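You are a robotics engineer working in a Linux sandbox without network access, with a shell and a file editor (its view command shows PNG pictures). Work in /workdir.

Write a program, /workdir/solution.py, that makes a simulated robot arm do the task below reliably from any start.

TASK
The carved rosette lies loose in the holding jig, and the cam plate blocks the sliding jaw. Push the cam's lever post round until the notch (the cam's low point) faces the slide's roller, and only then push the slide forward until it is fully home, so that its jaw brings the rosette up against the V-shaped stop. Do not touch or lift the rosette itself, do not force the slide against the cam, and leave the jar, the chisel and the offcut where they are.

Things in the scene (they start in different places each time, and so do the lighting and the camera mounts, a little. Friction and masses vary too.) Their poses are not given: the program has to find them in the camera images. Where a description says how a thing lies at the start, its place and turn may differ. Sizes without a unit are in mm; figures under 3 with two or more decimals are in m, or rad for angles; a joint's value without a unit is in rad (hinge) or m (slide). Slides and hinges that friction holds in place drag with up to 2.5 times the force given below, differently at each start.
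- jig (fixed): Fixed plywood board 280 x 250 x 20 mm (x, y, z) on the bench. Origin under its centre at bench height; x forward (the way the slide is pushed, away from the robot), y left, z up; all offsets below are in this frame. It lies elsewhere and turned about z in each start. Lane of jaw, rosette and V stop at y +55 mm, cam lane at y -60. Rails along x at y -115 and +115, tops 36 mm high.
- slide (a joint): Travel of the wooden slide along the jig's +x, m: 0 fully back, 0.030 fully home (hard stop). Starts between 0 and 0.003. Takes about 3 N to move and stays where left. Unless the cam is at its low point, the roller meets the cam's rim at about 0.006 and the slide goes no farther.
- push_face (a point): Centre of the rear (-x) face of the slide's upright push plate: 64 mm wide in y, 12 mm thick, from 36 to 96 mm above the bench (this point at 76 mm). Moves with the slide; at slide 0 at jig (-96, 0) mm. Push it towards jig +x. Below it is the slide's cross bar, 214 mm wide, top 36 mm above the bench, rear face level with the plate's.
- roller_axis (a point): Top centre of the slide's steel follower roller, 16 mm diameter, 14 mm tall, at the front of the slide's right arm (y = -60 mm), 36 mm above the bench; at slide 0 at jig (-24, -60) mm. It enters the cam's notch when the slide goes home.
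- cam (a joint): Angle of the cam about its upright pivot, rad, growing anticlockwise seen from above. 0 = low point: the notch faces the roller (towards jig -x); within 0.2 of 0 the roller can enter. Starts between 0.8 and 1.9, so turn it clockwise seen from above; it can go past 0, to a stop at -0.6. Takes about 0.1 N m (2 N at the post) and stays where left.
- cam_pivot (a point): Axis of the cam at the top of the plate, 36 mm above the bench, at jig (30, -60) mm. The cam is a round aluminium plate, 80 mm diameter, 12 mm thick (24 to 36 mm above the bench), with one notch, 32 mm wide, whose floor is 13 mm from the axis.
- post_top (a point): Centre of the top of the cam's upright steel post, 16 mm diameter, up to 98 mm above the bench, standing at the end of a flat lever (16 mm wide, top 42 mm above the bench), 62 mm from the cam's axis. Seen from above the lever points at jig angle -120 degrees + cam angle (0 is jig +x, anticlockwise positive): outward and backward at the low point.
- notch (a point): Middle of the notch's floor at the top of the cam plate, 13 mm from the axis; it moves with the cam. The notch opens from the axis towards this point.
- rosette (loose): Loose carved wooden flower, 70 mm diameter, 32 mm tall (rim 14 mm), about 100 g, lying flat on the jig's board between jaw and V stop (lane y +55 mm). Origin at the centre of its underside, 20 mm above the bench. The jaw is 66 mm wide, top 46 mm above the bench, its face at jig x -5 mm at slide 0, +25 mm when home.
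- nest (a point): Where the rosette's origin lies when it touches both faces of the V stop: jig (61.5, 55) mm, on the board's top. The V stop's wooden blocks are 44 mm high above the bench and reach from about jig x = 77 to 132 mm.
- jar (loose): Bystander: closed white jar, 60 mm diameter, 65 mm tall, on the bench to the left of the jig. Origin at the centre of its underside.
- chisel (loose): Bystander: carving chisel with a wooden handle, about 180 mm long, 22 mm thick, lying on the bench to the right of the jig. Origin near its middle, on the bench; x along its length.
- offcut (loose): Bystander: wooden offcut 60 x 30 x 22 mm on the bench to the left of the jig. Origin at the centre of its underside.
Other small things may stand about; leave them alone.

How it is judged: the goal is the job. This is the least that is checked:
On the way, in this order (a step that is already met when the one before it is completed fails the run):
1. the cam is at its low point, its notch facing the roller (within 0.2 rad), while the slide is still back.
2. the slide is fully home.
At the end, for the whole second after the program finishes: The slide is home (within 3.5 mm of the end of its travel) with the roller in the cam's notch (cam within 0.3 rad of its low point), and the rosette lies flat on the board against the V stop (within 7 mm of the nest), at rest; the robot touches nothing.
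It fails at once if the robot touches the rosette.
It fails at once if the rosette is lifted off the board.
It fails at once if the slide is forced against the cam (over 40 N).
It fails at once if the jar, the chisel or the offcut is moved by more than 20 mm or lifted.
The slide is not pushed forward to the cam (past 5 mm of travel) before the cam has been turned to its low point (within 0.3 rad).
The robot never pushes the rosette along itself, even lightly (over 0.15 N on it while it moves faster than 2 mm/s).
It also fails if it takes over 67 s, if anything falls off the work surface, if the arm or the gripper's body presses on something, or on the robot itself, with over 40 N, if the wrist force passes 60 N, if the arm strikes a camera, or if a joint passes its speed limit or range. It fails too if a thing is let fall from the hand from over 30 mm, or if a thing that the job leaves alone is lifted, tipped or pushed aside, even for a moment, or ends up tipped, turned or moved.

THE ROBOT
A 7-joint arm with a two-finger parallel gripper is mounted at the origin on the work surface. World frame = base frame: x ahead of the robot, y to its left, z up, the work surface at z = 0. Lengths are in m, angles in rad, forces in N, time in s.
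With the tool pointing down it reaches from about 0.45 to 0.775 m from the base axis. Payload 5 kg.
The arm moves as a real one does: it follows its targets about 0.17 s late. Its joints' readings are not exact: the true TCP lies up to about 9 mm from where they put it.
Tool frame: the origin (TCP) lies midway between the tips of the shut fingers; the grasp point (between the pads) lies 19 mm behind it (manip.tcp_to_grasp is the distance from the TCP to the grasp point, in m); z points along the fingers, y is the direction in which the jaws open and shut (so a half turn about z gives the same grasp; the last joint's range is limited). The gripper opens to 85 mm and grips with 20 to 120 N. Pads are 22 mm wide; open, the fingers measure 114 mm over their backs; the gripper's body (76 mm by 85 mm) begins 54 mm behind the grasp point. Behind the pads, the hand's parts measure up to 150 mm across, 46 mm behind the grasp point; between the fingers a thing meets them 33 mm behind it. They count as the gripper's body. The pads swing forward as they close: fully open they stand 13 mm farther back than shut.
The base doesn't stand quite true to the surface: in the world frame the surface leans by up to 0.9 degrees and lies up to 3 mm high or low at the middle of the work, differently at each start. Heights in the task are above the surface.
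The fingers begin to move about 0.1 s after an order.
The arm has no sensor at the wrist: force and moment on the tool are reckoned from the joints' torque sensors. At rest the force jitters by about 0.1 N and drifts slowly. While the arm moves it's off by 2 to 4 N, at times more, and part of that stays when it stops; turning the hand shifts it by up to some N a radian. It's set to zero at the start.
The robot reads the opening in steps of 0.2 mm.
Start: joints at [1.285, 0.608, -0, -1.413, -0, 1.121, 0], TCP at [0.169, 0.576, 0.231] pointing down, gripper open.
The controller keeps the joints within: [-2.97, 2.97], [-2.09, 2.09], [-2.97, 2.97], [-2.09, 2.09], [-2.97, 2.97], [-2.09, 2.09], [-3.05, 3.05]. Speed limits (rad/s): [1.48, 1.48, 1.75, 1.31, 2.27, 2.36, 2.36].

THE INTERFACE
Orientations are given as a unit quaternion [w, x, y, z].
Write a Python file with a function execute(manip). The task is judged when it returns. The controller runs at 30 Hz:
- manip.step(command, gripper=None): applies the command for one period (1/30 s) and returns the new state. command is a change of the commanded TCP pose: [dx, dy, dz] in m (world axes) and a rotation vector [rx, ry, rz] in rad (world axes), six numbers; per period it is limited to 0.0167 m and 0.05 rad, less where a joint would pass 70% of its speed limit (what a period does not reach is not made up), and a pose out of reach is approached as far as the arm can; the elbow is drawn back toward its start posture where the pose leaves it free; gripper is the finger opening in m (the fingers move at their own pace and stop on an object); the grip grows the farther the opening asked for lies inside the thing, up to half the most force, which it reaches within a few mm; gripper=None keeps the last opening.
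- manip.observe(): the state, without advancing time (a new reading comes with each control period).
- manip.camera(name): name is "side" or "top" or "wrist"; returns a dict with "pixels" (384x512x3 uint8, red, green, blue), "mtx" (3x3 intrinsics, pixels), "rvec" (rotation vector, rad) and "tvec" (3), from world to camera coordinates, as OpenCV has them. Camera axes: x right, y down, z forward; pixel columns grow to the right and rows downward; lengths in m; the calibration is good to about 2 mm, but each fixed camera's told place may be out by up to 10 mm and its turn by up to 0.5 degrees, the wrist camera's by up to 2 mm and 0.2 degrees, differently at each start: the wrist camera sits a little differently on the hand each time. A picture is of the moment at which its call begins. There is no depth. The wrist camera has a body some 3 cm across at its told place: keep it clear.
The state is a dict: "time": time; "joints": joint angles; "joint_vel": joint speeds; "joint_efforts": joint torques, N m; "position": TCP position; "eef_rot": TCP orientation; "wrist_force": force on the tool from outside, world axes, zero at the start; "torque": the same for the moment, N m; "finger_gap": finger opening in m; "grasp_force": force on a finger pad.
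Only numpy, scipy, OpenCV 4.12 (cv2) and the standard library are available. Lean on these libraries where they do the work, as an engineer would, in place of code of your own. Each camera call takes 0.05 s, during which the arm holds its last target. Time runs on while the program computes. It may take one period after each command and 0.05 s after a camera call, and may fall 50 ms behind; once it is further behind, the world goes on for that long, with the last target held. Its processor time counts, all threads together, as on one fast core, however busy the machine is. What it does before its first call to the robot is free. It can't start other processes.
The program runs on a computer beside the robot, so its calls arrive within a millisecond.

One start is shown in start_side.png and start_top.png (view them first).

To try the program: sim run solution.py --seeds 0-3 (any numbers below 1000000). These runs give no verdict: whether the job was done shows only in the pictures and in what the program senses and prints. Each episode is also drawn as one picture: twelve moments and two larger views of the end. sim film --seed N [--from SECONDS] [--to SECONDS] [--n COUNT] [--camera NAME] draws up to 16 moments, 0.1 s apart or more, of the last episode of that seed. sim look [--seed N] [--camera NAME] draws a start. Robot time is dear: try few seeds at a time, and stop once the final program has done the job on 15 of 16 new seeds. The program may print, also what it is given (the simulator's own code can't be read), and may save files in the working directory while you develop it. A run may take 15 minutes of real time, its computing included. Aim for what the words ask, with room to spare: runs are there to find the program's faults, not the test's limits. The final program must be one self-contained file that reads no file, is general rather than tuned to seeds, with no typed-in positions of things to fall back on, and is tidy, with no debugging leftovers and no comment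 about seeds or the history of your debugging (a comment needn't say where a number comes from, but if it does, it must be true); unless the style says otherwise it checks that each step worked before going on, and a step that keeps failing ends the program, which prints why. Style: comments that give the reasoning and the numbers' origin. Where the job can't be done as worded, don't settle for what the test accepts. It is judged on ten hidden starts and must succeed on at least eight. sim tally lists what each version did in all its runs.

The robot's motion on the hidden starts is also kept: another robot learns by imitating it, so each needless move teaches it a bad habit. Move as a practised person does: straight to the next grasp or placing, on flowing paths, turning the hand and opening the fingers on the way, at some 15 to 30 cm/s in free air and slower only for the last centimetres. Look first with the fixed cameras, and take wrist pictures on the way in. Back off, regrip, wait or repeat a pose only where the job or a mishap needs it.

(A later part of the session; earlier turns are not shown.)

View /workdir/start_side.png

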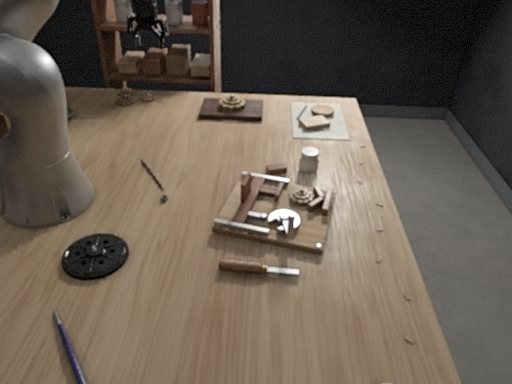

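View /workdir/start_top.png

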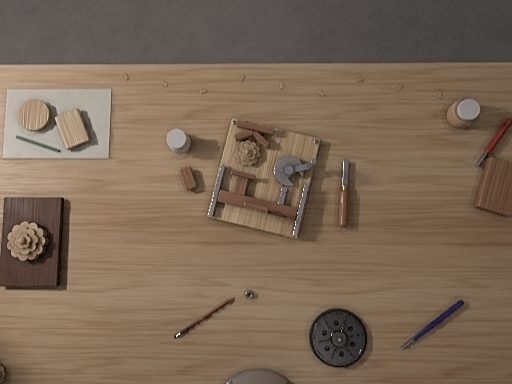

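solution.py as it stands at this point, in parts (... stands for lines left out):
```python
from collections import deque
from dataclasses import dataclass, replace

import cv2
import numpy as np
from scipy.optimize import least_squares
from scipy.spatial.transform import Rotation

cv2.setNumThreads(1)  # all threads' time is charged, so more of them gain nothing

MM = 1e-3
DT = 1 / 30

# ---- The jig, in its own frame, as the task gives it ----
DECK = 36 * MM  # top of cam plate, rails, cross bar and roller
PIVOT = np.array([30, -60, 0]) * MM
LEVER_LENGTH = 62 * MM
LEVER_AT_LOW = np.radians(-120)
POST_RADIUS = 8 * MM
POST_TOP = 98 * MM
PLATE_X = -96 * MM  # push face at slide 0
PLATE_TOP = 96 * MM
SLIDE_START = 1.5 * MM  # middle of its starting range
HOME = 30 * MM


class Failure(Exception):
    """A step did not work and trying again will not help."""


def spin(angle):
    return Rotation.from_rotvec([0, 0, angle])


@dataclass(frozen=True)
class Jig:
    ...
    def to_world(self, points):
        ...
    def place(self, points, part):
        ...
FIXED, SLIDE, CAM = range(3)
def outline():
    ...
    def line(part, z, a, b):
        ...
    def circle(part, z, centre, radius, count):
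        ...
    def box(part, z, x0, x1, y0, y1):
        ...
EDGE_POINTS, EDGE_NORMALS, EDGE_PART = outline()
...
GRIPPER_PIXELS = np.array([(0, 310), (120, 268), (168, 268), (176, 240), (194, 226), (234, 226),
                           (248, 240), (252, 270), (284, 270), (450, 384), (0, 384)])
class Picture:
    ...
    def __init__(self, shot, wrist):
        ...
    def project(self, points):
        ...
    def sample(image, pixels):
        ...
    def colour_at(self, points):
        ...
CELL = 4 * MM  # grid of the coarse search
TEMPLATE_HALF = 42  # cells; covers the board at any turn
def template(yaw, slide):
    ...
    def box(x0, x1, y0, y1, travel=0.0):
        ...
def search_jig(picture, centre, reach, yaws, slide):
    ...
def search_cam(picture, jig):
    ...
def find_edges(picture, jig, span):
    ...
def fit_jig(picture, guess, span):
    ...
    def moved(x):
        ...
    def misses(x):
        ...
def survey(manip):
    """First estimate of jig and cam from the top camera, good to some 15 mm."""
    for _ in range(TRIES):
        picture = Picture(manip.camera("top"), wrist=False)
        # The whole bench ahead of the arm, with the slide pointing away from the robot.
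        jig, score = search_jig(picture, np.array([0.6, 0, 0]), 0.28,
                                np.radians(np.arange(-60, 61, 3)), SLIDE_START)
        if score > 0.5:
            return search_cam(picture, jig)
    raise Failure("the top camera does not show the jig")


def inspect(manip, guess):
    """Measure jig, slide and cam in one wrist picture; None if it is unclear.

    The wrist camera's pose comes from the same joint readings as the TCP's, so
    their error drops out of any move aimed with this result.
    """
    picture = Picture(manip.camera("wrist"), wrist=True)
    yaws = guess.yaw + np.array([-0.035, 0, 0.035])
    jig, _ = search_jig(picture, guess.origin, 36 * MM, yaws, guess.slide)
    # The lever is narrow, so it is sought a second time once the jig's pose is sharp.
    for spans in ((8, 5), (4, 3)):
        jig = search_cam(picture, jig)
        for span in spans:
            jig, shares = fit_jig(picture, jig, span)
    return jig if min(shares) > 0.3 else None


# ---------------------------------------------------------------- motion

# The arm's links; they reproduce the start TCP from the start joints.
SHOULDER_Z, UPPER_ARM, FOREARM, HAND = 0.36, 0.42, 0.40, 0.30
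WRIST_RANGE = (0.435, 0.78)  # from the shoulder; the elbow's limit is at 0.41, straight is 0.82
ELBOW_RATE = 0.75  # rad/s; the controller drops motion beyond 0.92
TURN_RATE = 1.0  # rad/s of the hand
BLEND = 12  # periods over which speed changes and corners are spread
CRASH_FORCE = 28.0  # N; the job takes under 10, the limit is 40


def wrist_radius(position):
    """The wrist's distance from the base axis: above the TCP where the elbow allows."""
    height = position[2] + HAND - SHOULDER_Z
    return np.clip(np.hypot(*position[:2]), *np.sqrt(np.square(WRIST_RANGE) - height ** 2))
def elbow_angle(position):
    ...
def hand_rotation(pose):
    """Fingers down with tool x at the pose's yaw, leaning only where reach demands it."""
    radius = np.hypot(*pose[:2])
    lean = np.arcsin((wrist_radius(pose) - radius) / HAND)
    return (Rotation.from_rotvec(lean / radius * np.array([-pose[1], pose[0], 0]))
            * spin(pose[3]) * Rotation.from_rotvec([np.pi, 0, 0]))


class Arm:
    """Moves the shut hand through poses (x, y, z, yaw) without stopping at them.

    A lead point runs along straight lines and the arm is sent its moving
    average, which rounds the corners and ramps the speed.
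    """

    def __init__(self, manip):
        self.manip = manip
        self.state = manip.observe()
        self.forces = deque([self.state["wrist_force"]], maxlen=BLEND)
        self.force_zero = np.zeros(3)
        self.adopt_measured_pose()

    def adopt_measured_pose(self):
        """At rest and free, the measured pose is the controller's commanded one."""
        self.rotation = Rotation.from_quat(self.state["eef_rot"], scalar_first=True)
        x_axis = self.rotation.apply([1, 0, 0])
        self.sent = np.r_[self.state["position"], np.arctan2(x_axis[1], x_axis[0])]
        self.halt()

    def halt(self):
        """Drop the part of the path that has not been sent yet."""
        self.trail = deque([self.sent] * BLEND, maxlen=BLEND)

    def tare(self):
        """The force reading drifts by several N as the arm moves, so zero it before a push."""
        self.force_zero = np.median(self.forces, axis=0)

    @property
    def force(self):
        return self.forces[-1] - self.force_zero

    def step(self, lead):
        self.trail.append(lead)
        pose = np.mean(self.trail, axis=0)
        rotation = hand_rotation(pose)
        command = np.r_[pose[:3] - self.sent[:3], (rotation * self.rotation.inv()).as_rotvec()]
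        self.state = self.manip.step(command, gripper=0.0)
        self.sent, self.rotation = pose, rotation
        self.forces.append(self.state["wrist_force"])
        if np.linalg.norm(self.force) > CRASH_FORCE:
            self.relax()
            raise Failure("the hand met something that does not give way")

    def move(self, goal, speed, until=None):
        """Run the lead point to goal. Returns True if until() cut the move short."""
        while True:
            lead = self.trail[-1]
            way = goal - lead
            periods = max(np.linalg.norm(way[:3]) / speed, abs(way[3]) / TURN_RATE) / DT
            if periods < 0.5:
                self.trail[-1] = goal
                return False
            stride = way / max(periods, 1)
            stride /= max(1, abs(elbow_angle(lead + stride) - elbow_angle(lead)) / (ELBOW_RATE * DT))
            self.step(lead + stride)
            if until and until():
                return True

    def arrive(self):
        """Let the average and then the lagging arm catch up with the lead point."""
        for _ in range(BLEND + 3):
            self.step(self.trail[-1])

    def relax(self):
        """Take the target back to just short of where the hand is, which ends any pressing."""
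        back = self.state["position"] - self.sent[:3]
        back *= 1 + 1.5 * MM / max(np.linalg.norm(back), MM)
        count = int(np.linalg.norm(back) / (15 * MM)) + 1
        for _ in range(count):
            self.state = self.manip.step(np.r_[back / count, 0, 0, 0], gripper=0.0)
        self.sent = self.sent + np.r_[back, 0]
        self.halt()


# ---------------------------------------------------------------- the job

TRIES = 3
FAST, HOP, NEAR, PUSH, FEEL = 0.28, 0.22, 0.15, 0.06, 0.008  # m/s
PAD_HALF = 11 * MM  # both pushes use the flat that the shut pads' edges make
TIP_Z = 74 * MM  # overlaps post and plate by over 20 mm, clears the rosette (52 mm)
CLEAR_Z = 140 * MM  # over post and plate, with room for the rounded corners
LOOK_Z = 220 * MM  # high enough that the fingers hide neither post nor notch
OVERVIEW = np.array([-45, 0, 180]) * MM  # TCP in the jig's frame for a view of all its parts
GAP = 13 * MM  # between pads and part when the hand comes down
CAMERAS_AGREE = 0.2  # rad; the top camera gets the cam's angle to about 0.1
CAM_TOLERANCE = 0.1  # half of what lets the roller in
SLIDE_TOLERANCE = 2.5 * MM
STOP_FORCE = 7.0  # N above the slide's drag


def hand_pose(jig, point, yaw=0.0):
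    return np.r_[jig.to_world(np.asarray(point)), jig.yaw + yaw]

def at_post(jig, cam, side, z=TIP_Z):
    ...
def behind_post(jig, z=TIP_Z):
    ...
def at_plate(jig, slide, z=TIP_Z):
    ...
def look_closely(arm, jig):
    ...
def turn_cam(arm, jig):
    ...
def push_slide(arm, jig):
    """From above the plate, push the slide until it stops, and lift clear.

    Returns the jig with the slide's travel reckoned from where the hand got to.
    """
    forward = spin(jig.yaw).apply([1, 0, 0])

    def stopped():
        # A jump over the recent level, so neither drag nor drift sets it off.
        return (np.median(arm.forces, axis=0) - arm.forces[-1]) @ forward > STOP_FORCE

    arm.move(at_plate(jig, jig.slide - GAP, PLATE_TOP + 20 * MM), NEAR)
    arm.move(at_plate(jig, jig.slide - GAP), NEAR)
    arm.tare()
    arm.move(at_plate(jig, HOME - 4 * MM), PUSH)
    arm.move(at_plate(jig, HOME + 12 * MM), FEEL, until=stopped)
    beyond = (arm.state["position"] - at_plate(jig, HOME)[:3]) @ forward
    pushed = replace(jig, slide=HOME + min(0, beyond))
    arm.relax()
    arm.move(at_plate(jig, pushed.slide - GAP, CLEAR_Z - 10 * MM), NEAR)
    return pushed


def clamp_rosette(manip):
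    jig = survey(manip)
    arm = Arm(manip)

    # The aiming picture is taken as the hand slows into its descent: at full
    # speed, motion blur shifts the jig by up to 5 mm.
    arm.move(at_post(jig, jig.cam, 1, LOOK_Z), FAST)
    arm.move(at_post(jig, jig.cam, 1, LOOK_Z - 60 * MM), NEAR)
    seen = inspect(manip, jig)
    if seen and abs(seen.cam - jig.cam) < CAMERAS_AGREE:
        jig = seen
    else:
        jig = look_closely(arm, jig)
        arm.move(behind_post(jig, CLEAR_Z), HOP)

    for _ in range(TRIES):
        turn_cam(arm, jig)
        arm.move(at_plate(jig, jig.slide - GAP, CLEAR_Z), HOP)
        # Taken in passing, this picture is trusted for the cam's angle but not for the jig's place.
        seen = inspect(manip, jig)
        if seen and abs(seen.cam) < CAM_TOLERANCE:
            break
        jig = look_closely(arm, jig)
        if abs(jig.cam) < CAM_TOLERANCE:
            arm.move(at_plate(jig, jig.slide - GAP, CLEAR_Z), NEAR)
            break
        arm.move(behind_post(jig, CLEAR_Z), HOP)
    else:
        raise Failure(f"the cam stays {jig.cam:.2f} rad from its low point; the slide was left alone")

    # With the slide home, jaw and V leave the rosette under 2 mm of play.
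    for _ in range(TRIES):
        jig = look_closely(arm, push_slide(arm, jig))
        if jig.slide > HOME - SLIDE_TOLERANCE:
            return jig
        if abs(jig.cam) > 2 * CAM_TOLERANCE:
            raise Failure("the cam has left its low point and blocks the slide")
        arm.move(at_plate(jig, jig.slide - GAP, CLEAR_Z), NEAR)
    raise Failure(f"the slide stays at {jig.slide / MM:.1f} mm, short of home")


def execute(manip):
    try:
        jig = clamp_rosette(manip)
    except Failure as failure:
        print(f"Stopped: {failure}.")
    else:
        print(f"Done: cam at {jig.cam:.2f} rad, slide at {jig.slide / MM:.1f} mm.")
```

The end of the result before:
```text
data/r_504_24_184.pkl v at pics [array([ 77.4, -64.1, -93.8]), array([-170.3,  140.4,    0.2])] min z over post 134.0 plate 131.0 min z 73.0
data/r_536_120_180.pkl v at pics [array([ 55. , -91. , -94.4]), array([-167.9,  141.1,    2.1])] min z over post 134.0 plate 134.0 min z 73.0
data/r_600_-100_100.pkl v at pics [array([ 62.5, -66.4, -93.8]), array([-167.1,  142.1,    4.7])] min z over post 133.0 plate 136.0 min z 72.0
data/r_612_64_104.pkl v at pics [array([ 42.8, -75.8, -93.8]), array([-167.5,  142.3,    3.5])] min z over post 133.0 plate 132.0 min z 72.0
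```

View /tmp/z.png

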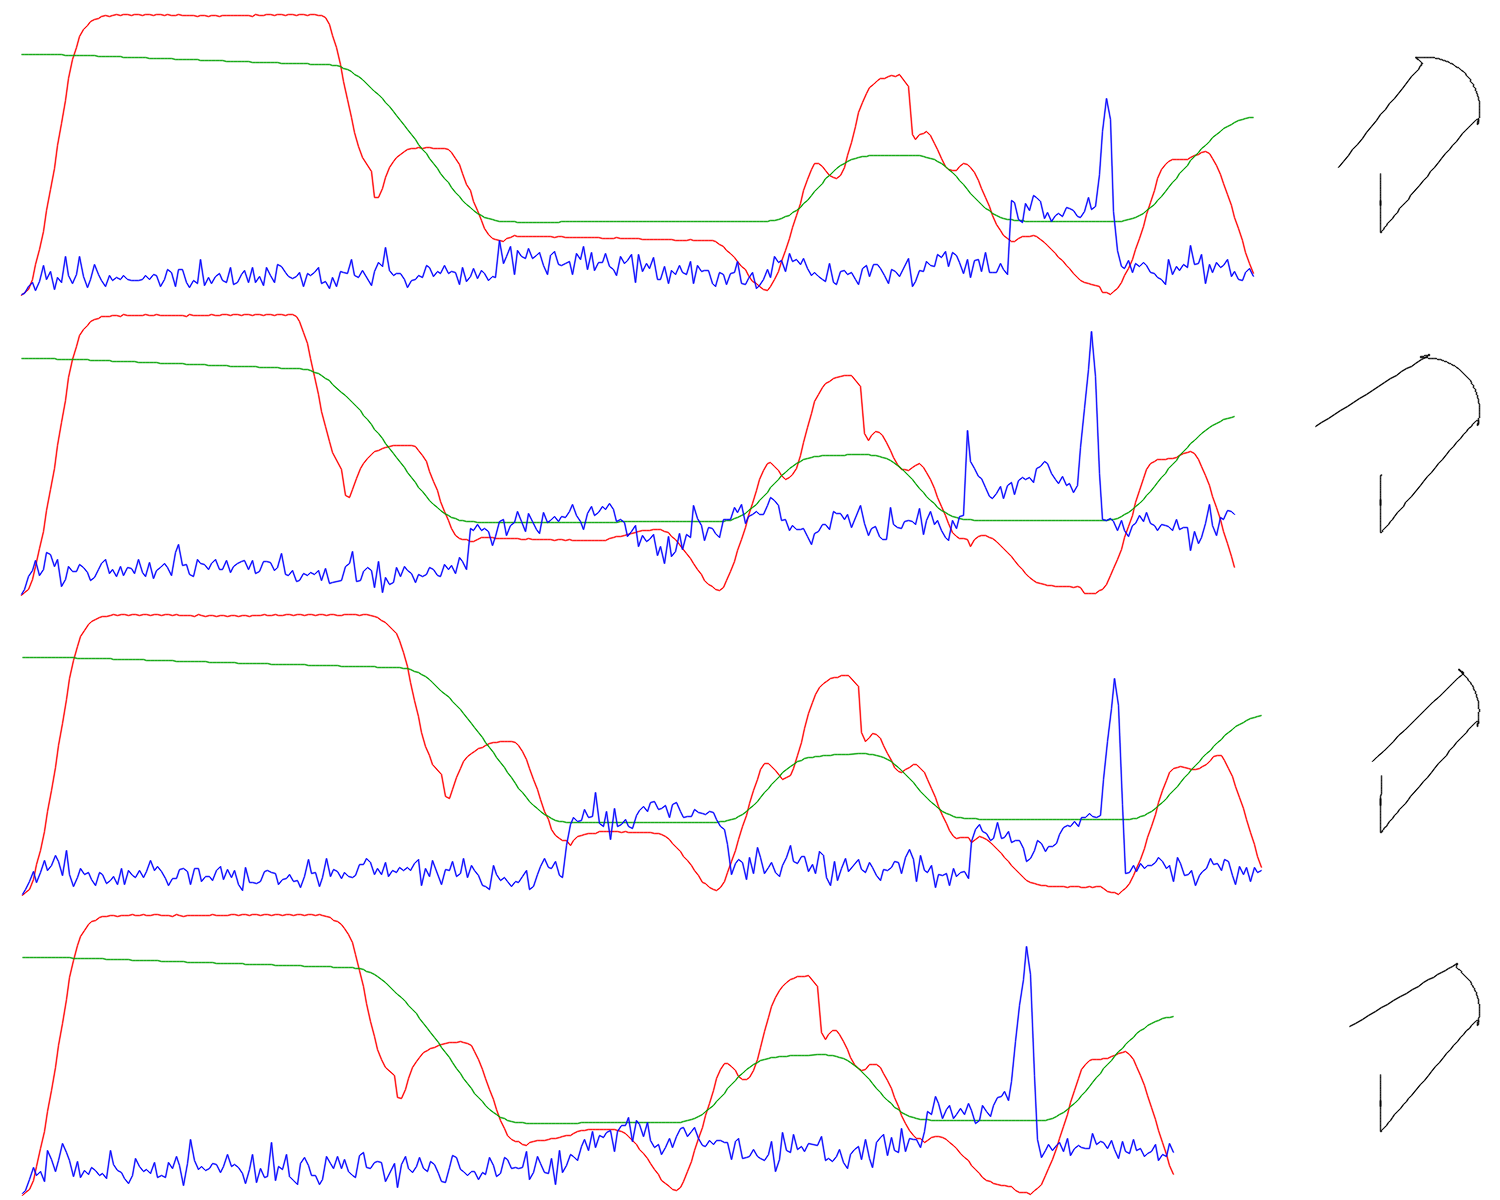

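```bash
cd /workdir; python3 - <<'E'
v=open('solution.py').read()
def rep(a,b):
    global v
    assert v.count(a)==1,a
    v=v.replace(a,b)
v='''"""Turn the jig's cam to its low point, then push the slide home.

Both are pushes with the shut fingertips, so the hand never comes near the
rosette. The top camera finds the jig, a wrist picture on the way down aims the
pushes, one on the way to the slide checks the cam, and a last one checks the
slide. A push that fell short is repeated.
"""
'''+v
rep('''def spin(angle):''','''class Blocked(Failure):
    """The hand met something that does not give way."""


def spin(angle):''')
rep('raise Failure("the hand met','raise Blocked("the hand met')
i=v.index('        self.adopt_measured_pose()'); j=v.index('    def tare')
v=v[:i]+'''        self.rotation = Rotation.from_quat(self.state["eef_rot"], scalar_first=True)
        x_axis = self.rotation.apply([1, 0, 0])
        self.sent = np.r_[self.state["position"], np.arctan2(x_axis[1], x_axis[0])]
        self.trail = deque([self.sent] * BLEND, maxlen=BLEND)

'''+v[j:]
rep('''        self.halt()
''','''        self.trail.extend([self.sent] * BLEND)
''')
rep('''    @property
    def force(self):
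        return self.forces[-1] - self.force_zero

''','')
rep('np.linalg.norm(self.force) >','np.linalg.norm(self.forces[-1] - self.force_zero) >')
rep('''Run the lead point to goal. Returns True if until() cut the move short.''','''Run the lead point to goal, or stop early once until() holds.''')
rep('''                return False
''','''                return
''')
rep('''                return True
''','''                return
''')
rep('''        count = int(np.linalg.norm(back) / (15 * MM)) + 1
''','''        count = int(np.linalg.norm(back) / (15 * MM)) + 1  # a period takes at most 16.7 mm
''')
rep("# N; the job takes under 10, the limit is 40","# N; touching the slide's stop gives about 20, the limit is 40")
rep('''    arm.move(at_plate(jig, HOME - 4 * MM), PUSH)
    arm.move(at_plate(jig, HOME + 12 * MM), FEEL, until=stopped)
    beyond = (arm.state["position"] - at_plate(jig, HOME)[:3]) @ forward
    pushed = replace(jig, slide=HOME + min(0, beyond))
    arm.relax()
''','''    # The arm is stiff (about 12 N/mm) and the stop's place is known to a few mm,
    # so the last stretch is felt for slowly.
    with suppress(Blocked):  # a firmer stop than expected: the picture will tell where
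        arm.move(at_plate(jig, HOME - 5.5 * MM), PUSH)
        arm.move(at_plate(jig, HOME + 12 * MM), FEEL, until=stopped)
        arm.relax()
    beyond = (arm.state["position"] - at_plate(jig, HOME)[:3]) @ forward
    pushed = replace(jig, slide=HOME + min(0, beyond))
''')
rep('from dataclasses import','from contextlib import suppress\nfrom dataclasses import')
rep('''def clamp_rosette(manip):
    jig = survey(manip)
    arm = Arm(manip)
''','''def clamp_rosette(arm):
    manip = arm.manip
    jig = survey(manip)
''')
rep('arm.move(at_post(jig, jig.cam, 1, LOOK_Z - 60 * MM), NEAR)','arm.move(behind_post(jig, LOOK_Z - 70 * MM), NEAR)')
rep('LOOK_Z = 220','LOOK_Z = 230')
rep("# With the slide home, jaw and V leave the rosette under 2 mm of play.","# With the slide home, jaw and V leave the rosette under 3 mm of play, so the\n    # slide's travel also tells that the rosette is seated.")
rep('''    try:
        jig = clamp_rosette(manip)
    except Failure as failure:
        print(f"Stopped: {failure}.")
''','''    arm = Arm(manip)
    try:
        jig = clamp_rosette(arm)
    except Failure as failure:
        print(f"Stopped: {failure}.")
        with suppress(Blocked):
            arm.lift_to(CLEAR_Z)
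''')
rep('''    def relax(self):''','''    def lift_to(self, height):
        """Rise straight up, unless the hand is that high already."""
        x, y, z, yaw = self.trail[-1]
        self.move(np.array([x, y, max(z, height), yaw]), NEAR)
        self.arrive()

    def relax(self):''')
rep('''TRIES = 3
FAST, HOP, NEAR, PUSH, FEEL = 0.28, 0.22, 0.15, 0.06, 0.008  # m/s
''','')
rep('DT = 1 / 30\n','DT = 1 / 30\nTRIES = 3  # of any one step\n')
rep('TURN_RATE = 1.0','''# Speeds, m/s: long free move, short free move, up and down, pushing, feeling for a stop.
FAST, HOP, NEAR, PUSH, FEEL = 0.28, 0.22, 0.15, 0.06, 0.008
TURN_RATE = 1.0''')
rep('SLIDE_TOLERANCE = 2.5 * MM','SLIDE_TOLERANCE = 2.0 * MM  # the picture gives the travel to about 1 mm')
rep('''    return jig if min(shares) > 0.3 else None''','''    # A true fit puts about half or more of each part on edges; the rest is hidden.
    return jig if min(shares) > 0.3 else None''')
rep("# The arm's links; they reproduce the start TCP from the start joints.","# Link lengths that reproduce the start TCP from the start joints.")
rep("    return jig if min","    return jig if min")
rep('''        if score > 0.5:
''','''        if score > 0.5:  # the true jig correlates at 0.7 or more
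''')
open('solution.py','w').write(v)
E
cat solution.py dev/tail.py > dev/logged.py
cat dev/logged.py - > dev/fault.py <<'E'
_tc=turn_cam; _ap=at_post; _n=[0,0]; _ps=push_slide
def turn_cam(arm,jig):
    global at_post
    _n[0]+=1
    if _n[0]==1:
        c0=jig.cam
        at_post=lambda j,c,s,z=TIP_Z:_ap(j,c-0.3*max(0,1-c/c0),s,z)
    _tc(arm,jig); at_post=_ap
def push_slide(arm,jig):
    _n[1]+=1
    mv=arm.move
    if _n[1]==1:
        def m(goal,speed,until=None):
            if speed==FEEL: return arm.arrive()
            return mv(goal,speed,until)
        arm.move=m
    r=_ps(arm,jig); arm.move=mv; return r
E
for f in data/r_*; do mv $f data/old/r_c${f#data/r_}; done; sim run dev/fault.py --seeds 3-3; mv data/r_* data/fault.pkl; python3 -m pyflakes solution.py; cat solution.py
```

```text
seed 3: ran (23.16 s, 0.12 s of it while the program computed)
  peaks (forces smoothed over 0.04 s; joint_speed as a share of its limit): {'wrist_N': 21.12, 'joint_speed': 0.57}
  printed:
    top [644. -40.   0.] yaw 0.052 tilt [0. 0.] slide 1.5 cam 0.800
    t=4.06 [637.4 -38.2  -6. ] yaw 0.058 tilt [ 1. -1.] slide 2.7 cam 0.810 [0.68 0.53 0.79] True
    t=7.97 [636.8 -36.4  -6.7] yaw 0.060 tilt [ 8. -9.] slide 3.5 cam -0.262 [0.74 0.57 0.76] True
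    t=9.09 [637.6 -37.4  -6.6] yaw 0.060 tilt [ 0. -9.] slide 3.4 cam -0.267 [0.74 0.65 0.85] True
    t=12.31 [636.7 -36.2  -6.9] yaw 0.061 tilt [ 8. -5.] slide 3.4 cam 0.004 [0.7  0.62 0.76] True
    t=15.22 [637.6 -37.2  -6.5] yaw 0.061 tilt [  2. -10.] slide 23.5 cam -0.000 [0.74 0.68 0.74] True
    t=18.18 [637.4 -37.2  -6.5] yaw 0.061 tilt [ 2. -8.] slide 24.6 cam -0.001 [0.72 0.68 0.79] True
    t=21.86 [637.2 -37.3  -6.8] yaw 0.062 tilt [ 1. -5.] slide 30.9 cam 0.002 [0.71 0.78 0.79] True
    Done: cam at 0.00 rad, slide at 30.9 mm.
    /workdir/data/r_644_-40_80.pkl
seed 3 drawn, picture: /workdir/pics/film_26_3.png
1 run
"""Turn the jig's cam to its low point, then push the slide home.

Both are pushes with the shut fingertips, so the hand never comes near the
rosette. The top camera finds the jig, a wrist picture on the way down aims the
pushes, one on the way to the slide checks the cam, and a last one checks the
slide. A push that fell short is repeated.
"""
from collections import deque
from contextlib import suppress
from dataclasses import dataclass, replace

import cv2
import numpy as np
from scipy.optimize import least_squares
from scipy.spatial.transform import Rotation

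cv2.setNumThreads(1)  # all threads' time is charged, so more of them gain nothing

MM = 1e-3
DT = 1 / 30
TRIES = 3  # of any one step

# ---- The jig, in its own frame, as the task gives it ----
DECK = 36 * MM  # top of cam plate, rails, cross bar and roller
PIVOT = np.array([30, -60, 0]) * MM
LEVER_LENGTH = 62 * MM
LEVER_AT_LOW = np.radians(-120)
POST_RADIUS = 8 * MM
POST_TOP = 98 * MM
PLATE_X = -96 * MM  # push face at slide 0
PLATE_TOP = 96 * MM
SLIDE_START = 1.5 * MM  # middle of its starting range
HOME = 30 * MM


class Failure(Exception):
    """A step did not work and trying again will not help."""


class Blocked(Failure):
    """The hand met something that does not give way."""


def spin(angle):
    return Rotation.from_rotvec([0, 0, angle])


@dataclass(frozen=True)
class Jig:
    """The jig's pose in the frame the arm believes in, and its two joints."""
    origin: np.ndarray
    yaw: float
    slide: float
    cam: float = 0.0
    tilt: tuple = (0.0, 0.0)

    def to_world(self, points):
        turn = Rotation.from_rotvec([*self.tilt, 0]) * spin(self.yaw)
        return points @ turn.as_matrix().T + self.origin

    def place(self, points, part):
        """World position of model points, each carried by its part."""
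        points = points.copy()
        points[part == SLIDE, 0] += self.slide
        points[part == CAM] = spin(self.cam).apply(points[part == CAM]) + PIVOT
        return self.to_world(points)


# ---------------------------------------------------------------- vision

FIXED, SLIDE, CAM = range(3)


def outline():
    """Points along the top edges of the jig's parts: (points, normals, part).

    Sizes (mm) that the task does not give were measured in wrist pictures.
    The cam's points are relative to its pivot, at its low point.
    """
    rows = []

    def line(part, z, a, b):
        a, b = np.array(a, float), np.array(b, float)
        length = np.linalg.norm(b - a)
        normal = np.array([b[1] - a[1], a[0] - b[0]]) / length
        count = max(2, round(length / 6))
        for u in (np.arange(count) + 0.5) / count:
            rows.append([*(a + u * (b - a)), z, *normal, 0, part])

    def circle(part, z, centre, radius, count):
        for a in np.linspace(0, 2 * np.pi, count, endpoint=False):
            normal = np.array([np.cos(a), np.sin(a)])
            rows.append([*(centre + radius * normal), z, *normal, 0, part])

    def box(part, z, x0, x1, y0, y1):
        corners = [(x0, y0), (x1, y0), (x1, y1), (x0, y1)]
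        for i in range(4):
            line(part, z, corners[i - 1], corners[i])

    box(FIXED, 36, -135, 5, 109, 121)  # rails
    box(FIXED, 36, -135, 5, -121, -109)
    box(FIXED, 44, 116, 132, 5, 105)  # block behind the V
    for side in (1, -1):
        line(FIXED, 44, (99, 55 + 5 * side), (78.5, 55 + 40.5 * side))  # V faces
        line(SLIDE, 36, (-96, 36 * side), (-96, 105 * side))  # cross bar, rear
        line(CAM, 36, (-35, 16 * side), (-15, 16 * side))  # notch walls
    line(SLIDE, 36, (-64, -105), (-64, 105))  # cross bar, front
    box(SLIDE, 46, -17, -5, 22, 88)  # jaw
    box(SLIDE, 96, -96, -84, -32, 32)  # push plate
    circle(SLIDE, 36, (-24, -60), 8, 10)  # roller
    circle(FIXED, 36, (30, -60), 40, 50)  # the cam's rim, which says nothing of its angle
    along = np.array([np.cos(LEVER_AT_LOW), np.sin(LEVER_AT_LOW)])
    across = np.array([-along[1], along[0]])
    for side in (8, -8):
        line(CAM, 42, 15 * along + side * across, 55 * along + side * across)  # lever
    circle(CAM, 98, 62 * along, 8, 14)  # post top
    rows = np.array(rows)
    return rows[:, :3] * MM, rows[:, 3:6], rows[:, 6].astype(int)


EDGE_POINTS, EDGE_NORMALS, EDGE_PART = outline()

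# Pixels that the shut gripper covers in a wrist picture, with a margin.
GRIPPER_PIXELS = np.array([(0, 310), (120, 268), (168, 268), (176, 240), (194, 226), (234, 226),
                           (248, 240), (252, 270), (284, 270), (450, 384), (0, 384)])


class Picture:
    """A camera picture as log colour ratios, which light and shade hardly change.

    Against the plywood, metal is low in both red/green and green/blue, and the
    dark wood of slide and V stop is high in red/green.
    """

    def __init__(self, shot, wrist):
        log = np.log(cv2.GaussianBlur(shot["pixels"].astype(np.float32), (0, 0), 0.7) + 8)
        self.colour = log[..., :2] - log[..., 1:]
        self.shade = log[..., 1]
        self.clear = np.ones(self.shade.shape, np.float32)
        if wrist:
            cv2.fillPoly(self.clear, [GRIPPER_PIXELS], 0)
        self.matrix = shot["mtx"] @ np.c_[Rotation.from_rotvec(shot["rvec"]).as_matrix(), shot["tvec"]]

    def project(self, points):
        q = points @ self.matrix[:, :3].T + self.matrix[:, 3]
        return q[..., :2] / q[..., 2:]

    @staticmethod
    def sample(image, pixels):
        """Values at a 2-D array of pixel positions; zero outside the picture."""
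        return cv2.remap(image, pixels.astype(np.float32), None, cv2.INTER_LINEAR)

    def colour_at(self, points):
        """Colour at world points, and which of the points are in view."""
        pixels = self.project(points)
        seen = self.sample(self.clear, pixels) > 0.99
        if not seen.any():
            raise Failure("the jig is out of the camera's view")
        return self.sample(self.colour, pixels), seen


CELL = 4 * MM  # grid of the coarse search
TEMPLATE_HALF = 42  # cells; covers the board at any turn


def template(yaw, slide):
    """The jig's expected colours from above, turned by yaw."""
    grid = np.arange(-TEMPLATE_HALF, TEMPLATE_HALF + 1) * CELL / MM
    u, v = np.meshgrid(grid, grid, indexing="ij")
    x, y = u * np.cos(yaw) + v * np.sin(yaw), v * np.cos(yaw) - u * np.sin(yaw)

    def box(x0, x1, y0, y1, travel=0.0):
        return (x - travel / MM > x0) & (x - travel / MM < x1) & (y > y0) & (y < y1)

    metal = (box(-135, 5, 109, 121) | box(-135, 5, -121, -109)  # rails
             | box(-64, -16, -67, -53, slide) | (np.hypot(x - 30, y + 60) < 40))  # roller's arm, cam
    wood = (box(-96, -64, -107, 107, slide) | box(-64, -17, 40, 70, slide)  # cross bar, jaw's arm
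            | box(-17, -5, 22, 88, slide) | box(105, 132, 5, 105))  # jaw, V stop
    colour = np.dstack([1.0 * wood - metal, 0.3 * wood - 1.5 * metal])
    return cv2.GaussianBlur(colour.astype(np.float32), (0, 0), 0.8)


def search_jig(picture, centre, reach, yaws, slide):
    """Match the template within reach of centre. Returns (jig, correlation)."""
    half = round(reach / CELL)
    grid = np.arange(-half - TEMPLATE_HALF, half + TEMPLATE_HALF + 1) * CELL
    x, y = np.meshgrid(centre[0] + grid, centre[1] + grid, indexing="ij")
    view, seen = picture.colour_at(np.dstack([x, y, np.full_like(x, centre[2] + DECK)]))
    view[~seen] = np.median(view[seen], axis=0)
    matches = []
    for yaw in yaws:
        scores = cv2.matchTemplate(view, template(yaw, slide), cv2.TM_CCOEFF_NORMED)
        _, score, _, (col, row) = cv2.minMaxLoc(scores)
        matches.append((score, yaw, row - half, col - half))
    score, yaw, row, col = max(matches)
    return Jig(centre + CELL * np.array([row, col, 0]), yaw, slide), score


def search_cam(picture, jig):
    """The cam angle at which lever and post look like metal and the notch does not."""
    lever = [(r, LEVER_AT_LOW + side * MM / r, 42 * MM)
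             for r in np.array([44, 49, 54]) * MM for side in (-4, 0, 4)]
    post = [(LEVER_LENGTH, LEVER_AT_LOW + da, POST_TOP) for da in (-0.06, 0, 0.06)]
    notch = [(r, np.pi + side * MM / r, DECK) for r in np.array([22, 28, 34]) * MM for side in (-9, -3, 3, 9)]
    radius, bearing, z = np.array(lever + post + notch).T
    weight = np.r_[np.ones(len(lever + post)), -np.ones(len(notch))]
    angles = np.arange(-0.7, 2.2, 0.02)  # the cam's whole travel
    bearing = bearing + angles[:, None]
    points = np.dstack([radius * np.cos(bearing), radius * np.sin(bearing), z + 0 * bearing]) + PIVOT
    colour, seen = picture.colour_at(jig.to_world(points))
    # Zero lies midway between metal and wood, so a hidden point votes neither way.
    greyness = (np.percentile(colour[seen, 1], [15, 85]).mean() - colour[..., 1]) * seen
    return replace(jig, cam=angles[np.argmax(greyness @ weight)])


def find_edges(picture, jig, span):
    """Look up to span pixels across each model edge for the picture's edge.

    Returns the indices of the visible model points, the pixels found for them
    and the edges' normals in the picture.
    """
    pixels = picture.project(jig.place(EDGE_POINTS, EDGE_PART))
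    tangents = np.cross(EDGE_NORMALS, [0, 0, MM])
    along = picture.project(jig.place(EDGE_POINTS + tangents, EDGE_PART)) - pixels
    along /= np.linalg.norm(along, axis=1, keepdims=True)
    normals = along[:, ::-1] * [1, -1]
    offsets = np.arange(-span - 1, span + 1.1, 0.5)
    probes = pixels[:, None] + offsets[:, None] * normals[:, None]
    seen = np.flatnonzero(picture.sample(picture.clear, probes).min(axis=1) > 0.99)
    # Colour tells a part's edge from grain and shadow; brightness is sharper.
    colour, shade = picture.sample(picture.colour, probes), picture.sample(picture.shade, probes)
    strength = (np.linalg.norm(colour[:, 4:] - colour[:, :-4], axis=2)
                + 0.5 * np.abs(shade[:, 3:-1] - shade[:, 1:-3]))
    found = pixels + offsets[2:-2][strength.argmax(axis=1), None] * normals
    return seen, found[seen], normals[seen]


def fit_jig(picture, guess, span):
    """Move the model onto the edges found within span pixels of it.

    Returns the jig and, for each part, the share of its points that lie on an edge.
    """
    seen, found, normals = find_edges(picture, guess, span)
    points, part = EDGE_POINTS[seen], EDGE_PART[seen]
    # The unknowns' expected errors: origin, yaw, slide and cam from the guess, tilt from level.
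    sigma = np.array([5 * MM, 5 * MM, 3 * MM, 0.02, 3 * MM, 0.1, 0.005, 0.005])

    def moved(x):
        d = x * sigma
        return Jig(guess.origin + d[:3], guess.yaw + d[3], guess.slide + d[4], guess.cam + d[5], tuple(d[6:]))

    def misses(x):
        return np.sum((picture.project(moved(x).place(points, part)) - found) * normals, axis=1)

    # Over so small a step the misses are linear in the unknowns, which keeps the fit quick.
    base = misses(np.zeros(8))
    slopes = np.column_stack([misses(unit * 0.01) - base for unit in np.eye(8)]) / 0.01
    slopes, target = np.vstack([slopes, np.eye(8)]), np.r_[base, np.zeros(8)]
    x = least_squares(lambda x: target + slopes @ x, np.zeros(8), lambda x: slopes.copy(),
                      loss="cauchy", f_scale=max(1.0, span / 4), max_nfev=12).x
    on_edge = np.abs(misses(x)) < 1.5
    return moved(x), np.bincount(part[on_edge], minlength=3) / np.bincount(EDGE_PART)


def survey(manip):
    """First estimate of jig and cam from the top camera, good to some 15 mm."""
    for _ in range(TRIES):
        picture = Picture(manip.camera("top"), wrist=False)
        # The whole bench ahead of the arm, with the slide pointing away from the robot.
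        jig, score = search_jig(picture, np.array([0.6, 0, 0]), 0.28,
                                np.radians(np.arange(-60, 61, 3)), SLIDE_START)
        if score > 0.5:  # the true jig correlates at 0.7 or more
            return search_cam(picture, jig)
    raise Failure("the top camera does not show the jig")


def inspect(manip, guess):
    """Measure jig, slide and cam in one wrist picture; None if it is unclear.

    The wrist camera's pose comes from the same joint readings as the TCP's, so
    their error drops out of any move aimed with this result.
    """
    picture = Picture(manip.camera("wrist"), wrist=True)
    yaws = guess.yaw + np.array([-0.035, 0, 0.035])
    jig, _ = search_jig(picture, guess.origin, 36 * MM, yaws, guess.slide)
    # The lever is narrow, so it is sought a second time once the jig's pose is sharp.
    for spans in ((8, 5), (4, 3)):
        jig = search_cam(picture, jig)
        for span in spans:
            jig, shares = fit_jig(picture, jig, span)
    # A true fit puts about half or more of each part on edges; the rest is hidden.
    return jig if min(shares) > 0.3 else None


# ---------------------------------------------------------------- motion

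# Link lengths that reproduce the start TCP from the start joints.
SHOULDER_Z, UPPER_ARM, FOREARM, HAND = 0.36, 0.42, 0.40, 0.30
WRIST_RANGE = (0.435, 0.78)  # from the shoulder; the elbow's limit is at 0.41, straight is 0.82
ELBOW_RATE = 0.75  # rad/s; the controller drops motion beyond 0.92
# Speeds, m/s: long free move, short free move, up and down, pushing, feeling for a stop.
FAST, HOP, NEAR, PUSH, FEEL = 0.28, 0.22, 0.15, 0.06, 0.008
TURN_RATE = 1.0  # rad/s of the hand
BLEND = 12  # periods over which speed changes and corners are spread
CRASH_FORCE = 28.0  # N; touching the slide's stop gives about 20, the limit is 40


def wrist_radius(position):
    """The wrist's distance from the base axis: above the TCP where the elbow allows."""
    height = position[2] + HAND - SHOULDER_Z
    return np.clip(np.hypot(*position[:2]), *np.sqrt(np.square(WRIST_RANGE) - height ** 2))


def elbow_angle(position):
    distance2 = wrist_radius(position) ** 2 + (position[2] + HAND - SHOULDER_Z) ** 2
    return np.arccos((distance2 - UPPER_ARM ** 2 - FOREARM ** 2) / (2 * UPPER_ARM * FOREARM))


def hand_rotation(pose):
    """Fingers down with tool x at the pose's yaw, leaning only where reach demands it."""
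    radius = np.hypot(*pose[:2])
    lean = np.arcsin((wrist_radius(pose) - radius) / HAND)
    return (Rotation.from_rotvec(lean / radius * np.array([-pose[1], pose[0], 0]))
            * spin(pose[3]) * Rotation.from_rotvec([np.pi, 0, 0]))


class Arm:
    """Moves the shut hand through poses (x, y, z, yaw) without stopping at them.

    A lead point runs along straight lines and the arm is sent its moving
    average, which rounds the corners and ramps the speed.
    """

    def __init__(self, manip):
        self.manip = manip
        self.state = manip.observe()
        self.forces = deque([self.state["wrist_force"]], maxlen=BLEND)
        self.force_zero = np.zeros(3)
        self.rotation = Rotation.from_quat(self.state["eef_rot"], scalar_first=True)
        x_axis = self.rotation.apply([1, 0, 0])
        self.sent = np.r_[self.state["position"], np.arctan2(x_axis[1], x_axis[0])]
        self.trail = deque([self.sent] * BLEND, maxlen=BLEND)

    def tare(self):
        """The force reading drifts by several N as the arm moves, so zero it before a push."""
        self.force_zero = np.median(self.forces, axis=0)

    def step(self, lead):
        self.trail.append(lead)
        pose = np.mean(self.trail, axis=0)
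        rotation = hand_rotation(pose)
        command = np.r_[pose[:3] - self.sent[:3], (rotation * self.rotation.inv()).as_rotvec()]
        self.state = self.manip.step(command, gripper=0.0)
        self.sent, self.rotation = pose, rotation
        self.forces.append(self.state["wrist_force"])
        if np.linalg.norm(self.forces[-1] - self.force_zero) > CRASH_FORCE:
            self.relax()
            raise Blocked("the hand met something that does not give way")

    def move(self, goal, speed, until=None):
        """Run the lead point to goal, or stop early once until() holds."""
        while True:
            lead = self.trail[-1]
            way = goal - lead
            periods = max(np.linalg.norm(way[:3]) / speed, abs(way[3]) / TURN_RATE) / DT
            if periods < 0.5:
                self.trail[-1] = goal
                return
            stride = way / max(periods, 1)
            stride /= max(1, abs(elbow_angle(lead + stride) - elbow_angle(lead)) / (ELBOW_RATE * DT))
            self.step(lead + stride)
            if until and until():
                return

    def arrive(self):
        """Let the average and then the lagging arm catch up with the lead point."""
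        for _ in range(BLEND + 3):
            self.step(self.trail[-1])

    def lift_to(self, height):
        """Rise straight up, unless the hand is that high already."""
        x, y, z, yaw = self.trail[-1]
        self.move(np.array([x, y, max(z, height), yaw]), NEAR)
        self.arrive()

    def relax(self):
        """Take the target back to just short of where the hand is, which ends any pressing."""
        back = self.state["position"] - self.sent[:3]
        back *= 1 + 1.5 * MM / max(np.linalg.norm(back), MM)
        count = int(np.linalg.norm(back) / (15 * MM)) + 1  # a period takes at most 16.7 mm
        for _ in range(count):
            self.state = self.manip.step(np.r_[back / count, 0, 0, 0], gripper=0.0)
        self.sent = self.sent + np.r_[back, 0]
        self.trail.extend([self.sent] * BLEND)


# ---------------------------------------------------------------- the job

PAD_HALF = 11 * MM  # both pushes use the flat that the shut pads' edges make
TIP_Z = 74 * MM  # overlaps post and plate by over 20 mm, clears the rosette (52 mm)
CLEAR_Z = 140 * MM  # over post and plate, with room for the rounded corners
LOOK_Z = 230 * MM  # high enough that the fingers hide neither post nor notch
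OVERVIEW = np.array([-45, 0, 180]) * MM  # TCP in the jig's frame for a view of all its parts
GAP = 13 * MM  # between pads and part when the hand comes down
CAMERAS_AGREE = 0.2  # rad; the top camera gets the cam's angle to about 0.1
CAM_TOLERANCE = 0.1  # half of what lets the roller in
SLIDE_TOLERANCE = 2.0 * MM  # the picture gives the travel to about 1 mm
STOP_FORCE = 7.0  # N above the slide's drag


def hand_pose(jig, point, yaw=0.0):
    return np.r_[jig.to_world(np.asarray(point)), jig.yaw + yaw]


def at_post(jig, cam, side, z=TIP_Z):
    """The pose that touches the post at this cam angle; side +1 pushes clockwise.

    The pads need not be square to the post's path, so the hand makes only 70 %
    of its turn. That keeps the cam in the wrist camera's view on the way in.
    """
    lever = LEVER_AT_LOW + cam
    yaw = 0.7 * (lever + np.pi / 2)
    point = (PIVOT + spin(lever).apply([LEVER_LENGTH, 0, z])
             + spin(yaw).apply([side * (POST_RADIUS + PAD_HALF), 0, 0]))
    return hand_pose(jig, point, yaw)


def behind_post(jig, z=TIP_Z):
    """A gap away from the post, on the side that pushes it towards the low point."""
    side = np.sign(jig.cam)
    return at_post(jig, jig.cam + side * GAP / LEVER_LENGTH, side, z)


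def at_plate(jig, slide, z=TIP_Z):
    """The pose that touches the push plate at this travel of the slide."""
    pose = hand_pose(jig, [PLATE_X + slide - PAD_HALF, 0, z])
    # Near the base the hand leans over the plate and meets its top edge first.
    forward = spin(jig.yaw).apply([1, 0, 0])
    up = hand_rotation(pose).apply([0, 0, -1])
    pose[:3] -= forward * max(0, up @ forward) * (PLATE_TOP - TIP_Z)
    return pose


def look_closely(arm, jig):
    """Measure at rest from the overview pose, where nothing is hidden or blurred."""
    arm.move(hand_pose(jig, OVERVIEW), NEAR)
    arm.arrive()
    for _ in range(TRIES):
        seen = inspect(arm.manip, jig)
        if seen:
            return seen
    raise Failure("the wrist camera does not show the jig clearly")


def turn_cam(arm, jig):
    """From above the post, push it round to the low point and lift clear."""
    side = np.sign(jig.cam)
    arm.move(behind_post(jig, POST_TOP + 20 * MM), NEAR)
    arm.tare()
    arm.move(behind_post(jig), NEAR)
    for cam in np.linspace(jig.cam, 0, int(abs(jig.cam) / 0.15) + 2):
        arm.move(at_post(jig, cam, side), PUSH)
    arm.arrive()
    # Rising slantwise keeps the pads from dragging on the post.
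    arm.move(at_post(jig, side * GAP / LEVER_LENGTH, side, CLEAR_Z), NEAR)


def push_slide(arm, jig):
    """From above the plate, push the slide until it stops, and lift clear.

    Returns the jig with the slide's travel reckoned from where the hand got to.
    """
    forward = spin(jig.yaw).apply([1, 0, 0])

    def stopped():
        # A jump over the recent level, so neither drag nor drift sets it off.
        return (np.median(arm.forces, axis=0) - arm.forces[-1]) @ forward > STOP_FORCE

    arm.move(at_plate(jig, jig.slide - GAP, PLATE_TOP + 20 * MM), NEAR)
    arm.move(at_plate(jig, jig.slide - GAP), NEAR)
    arm.tare()
    # The arm is stiff (about 12 N/mm) and the stop's place is known to a few mm,
    # so the last stretch is felt for slowly.
    with suppress(Blocked):  # a firmer stop than expected: the picture will tell where
        arm.move(at_plate(jig, HOME - 5.5 * MM), PUSH)
        arm.move(at_plate(jig, HOME + 12 * MM), FEEL, until=stopped)
        arm.relax()
    beyond = (arm.state["position"] - at_plate(jig, HOME)[:3]) @ forward
    pushed = replace(jig, slide=HOME + min(0, beyond))
    arm.move(at_plate(jig, pushed.slide - GAP, CLEAR_Z - 10 * MM), NEAR)
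    return pushed


def clamp_rosette(arm):
    manip = arm.manip
    jig = survey(manip)

    # The aiming picture is taken as the hand slows into its descent: at full
    # speed, motion blur shifts the jig by up to 5 mm.
    arm.move(at_post(jig, jig.cam, 1, LOOK_Z), FAST)
    arm.move(behind_post(jig, LOOK_Z - 70 * MM), NEAR)
    seen = inspect(manip, jig)
    if seen and abs(seen.cam - jig.cam) < CAMERAS_AGREE:
        jig = seen
    else:
        jig = look_closely(arm, jig)
        arm.move(behind_post(jig, CLEAR_Z), HOP)

    for _ in range(TRIES):
        turn_cam(arm, jig)
        arm.move(at_plate(jig, jig.slide - GAP, CLEAR_Z), HOP)
        # Taken in passing, this picture is trusted for the cam's angle but not for the jig's place.
        seen = inspect(manip, jig)
        if seen and abs(seen.cam) < CAM_TOLERANCE:
            break
        jig = look_closely(arm, jig)
        if abs(jig.cam) < CAM_TOLERANCE:
            arm.move(at_plate(jig, jig.slide - GAP, CLEAR_Z), NEAR)
            break
        arm.move(behind_post(jig, CLEAR_Z), HOP)
    else:
        raise Failure(f"the cam stays {jig.cam:.2f} rad from its low point; the slide was left alone")

    # With the slide home, jaw and V leave the rosette under 3 mm of play, so the
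    # slide's travel also tells that the rosette is seated.
    for _ in range(TRIES):
        jig = look_closely(arm, push_slide(arm, jig))
        if jig.slide > HOME - SLIDE_TOLERANCE:
            return jig
        if abs(jig.cam) > 2 * CAM_TOLERANCE:
            raise Failure("the cam has left its low point and blocks the slide")
        arm.move(at_plate(jig, jig.slide - GAP, CLEAR_Z), NEAR)
    raise Failure(f"the slide stays at {jig.slide / MM:.1f} mm, short of home")


def execute(manip):
    arm = Arm(manip)
    try:
        jig = clamp_rosette(arm)
    except Failure as failure:
        print(f"Stopped: {failure}.")
        with suppress(Blocked):
            arm.lift_to(CLEAR_Z)
    else:
        print(f"Done: cam at {jig.cam:.2f} rad, slide at {jig.slide / MM:.1f} mm.")
```

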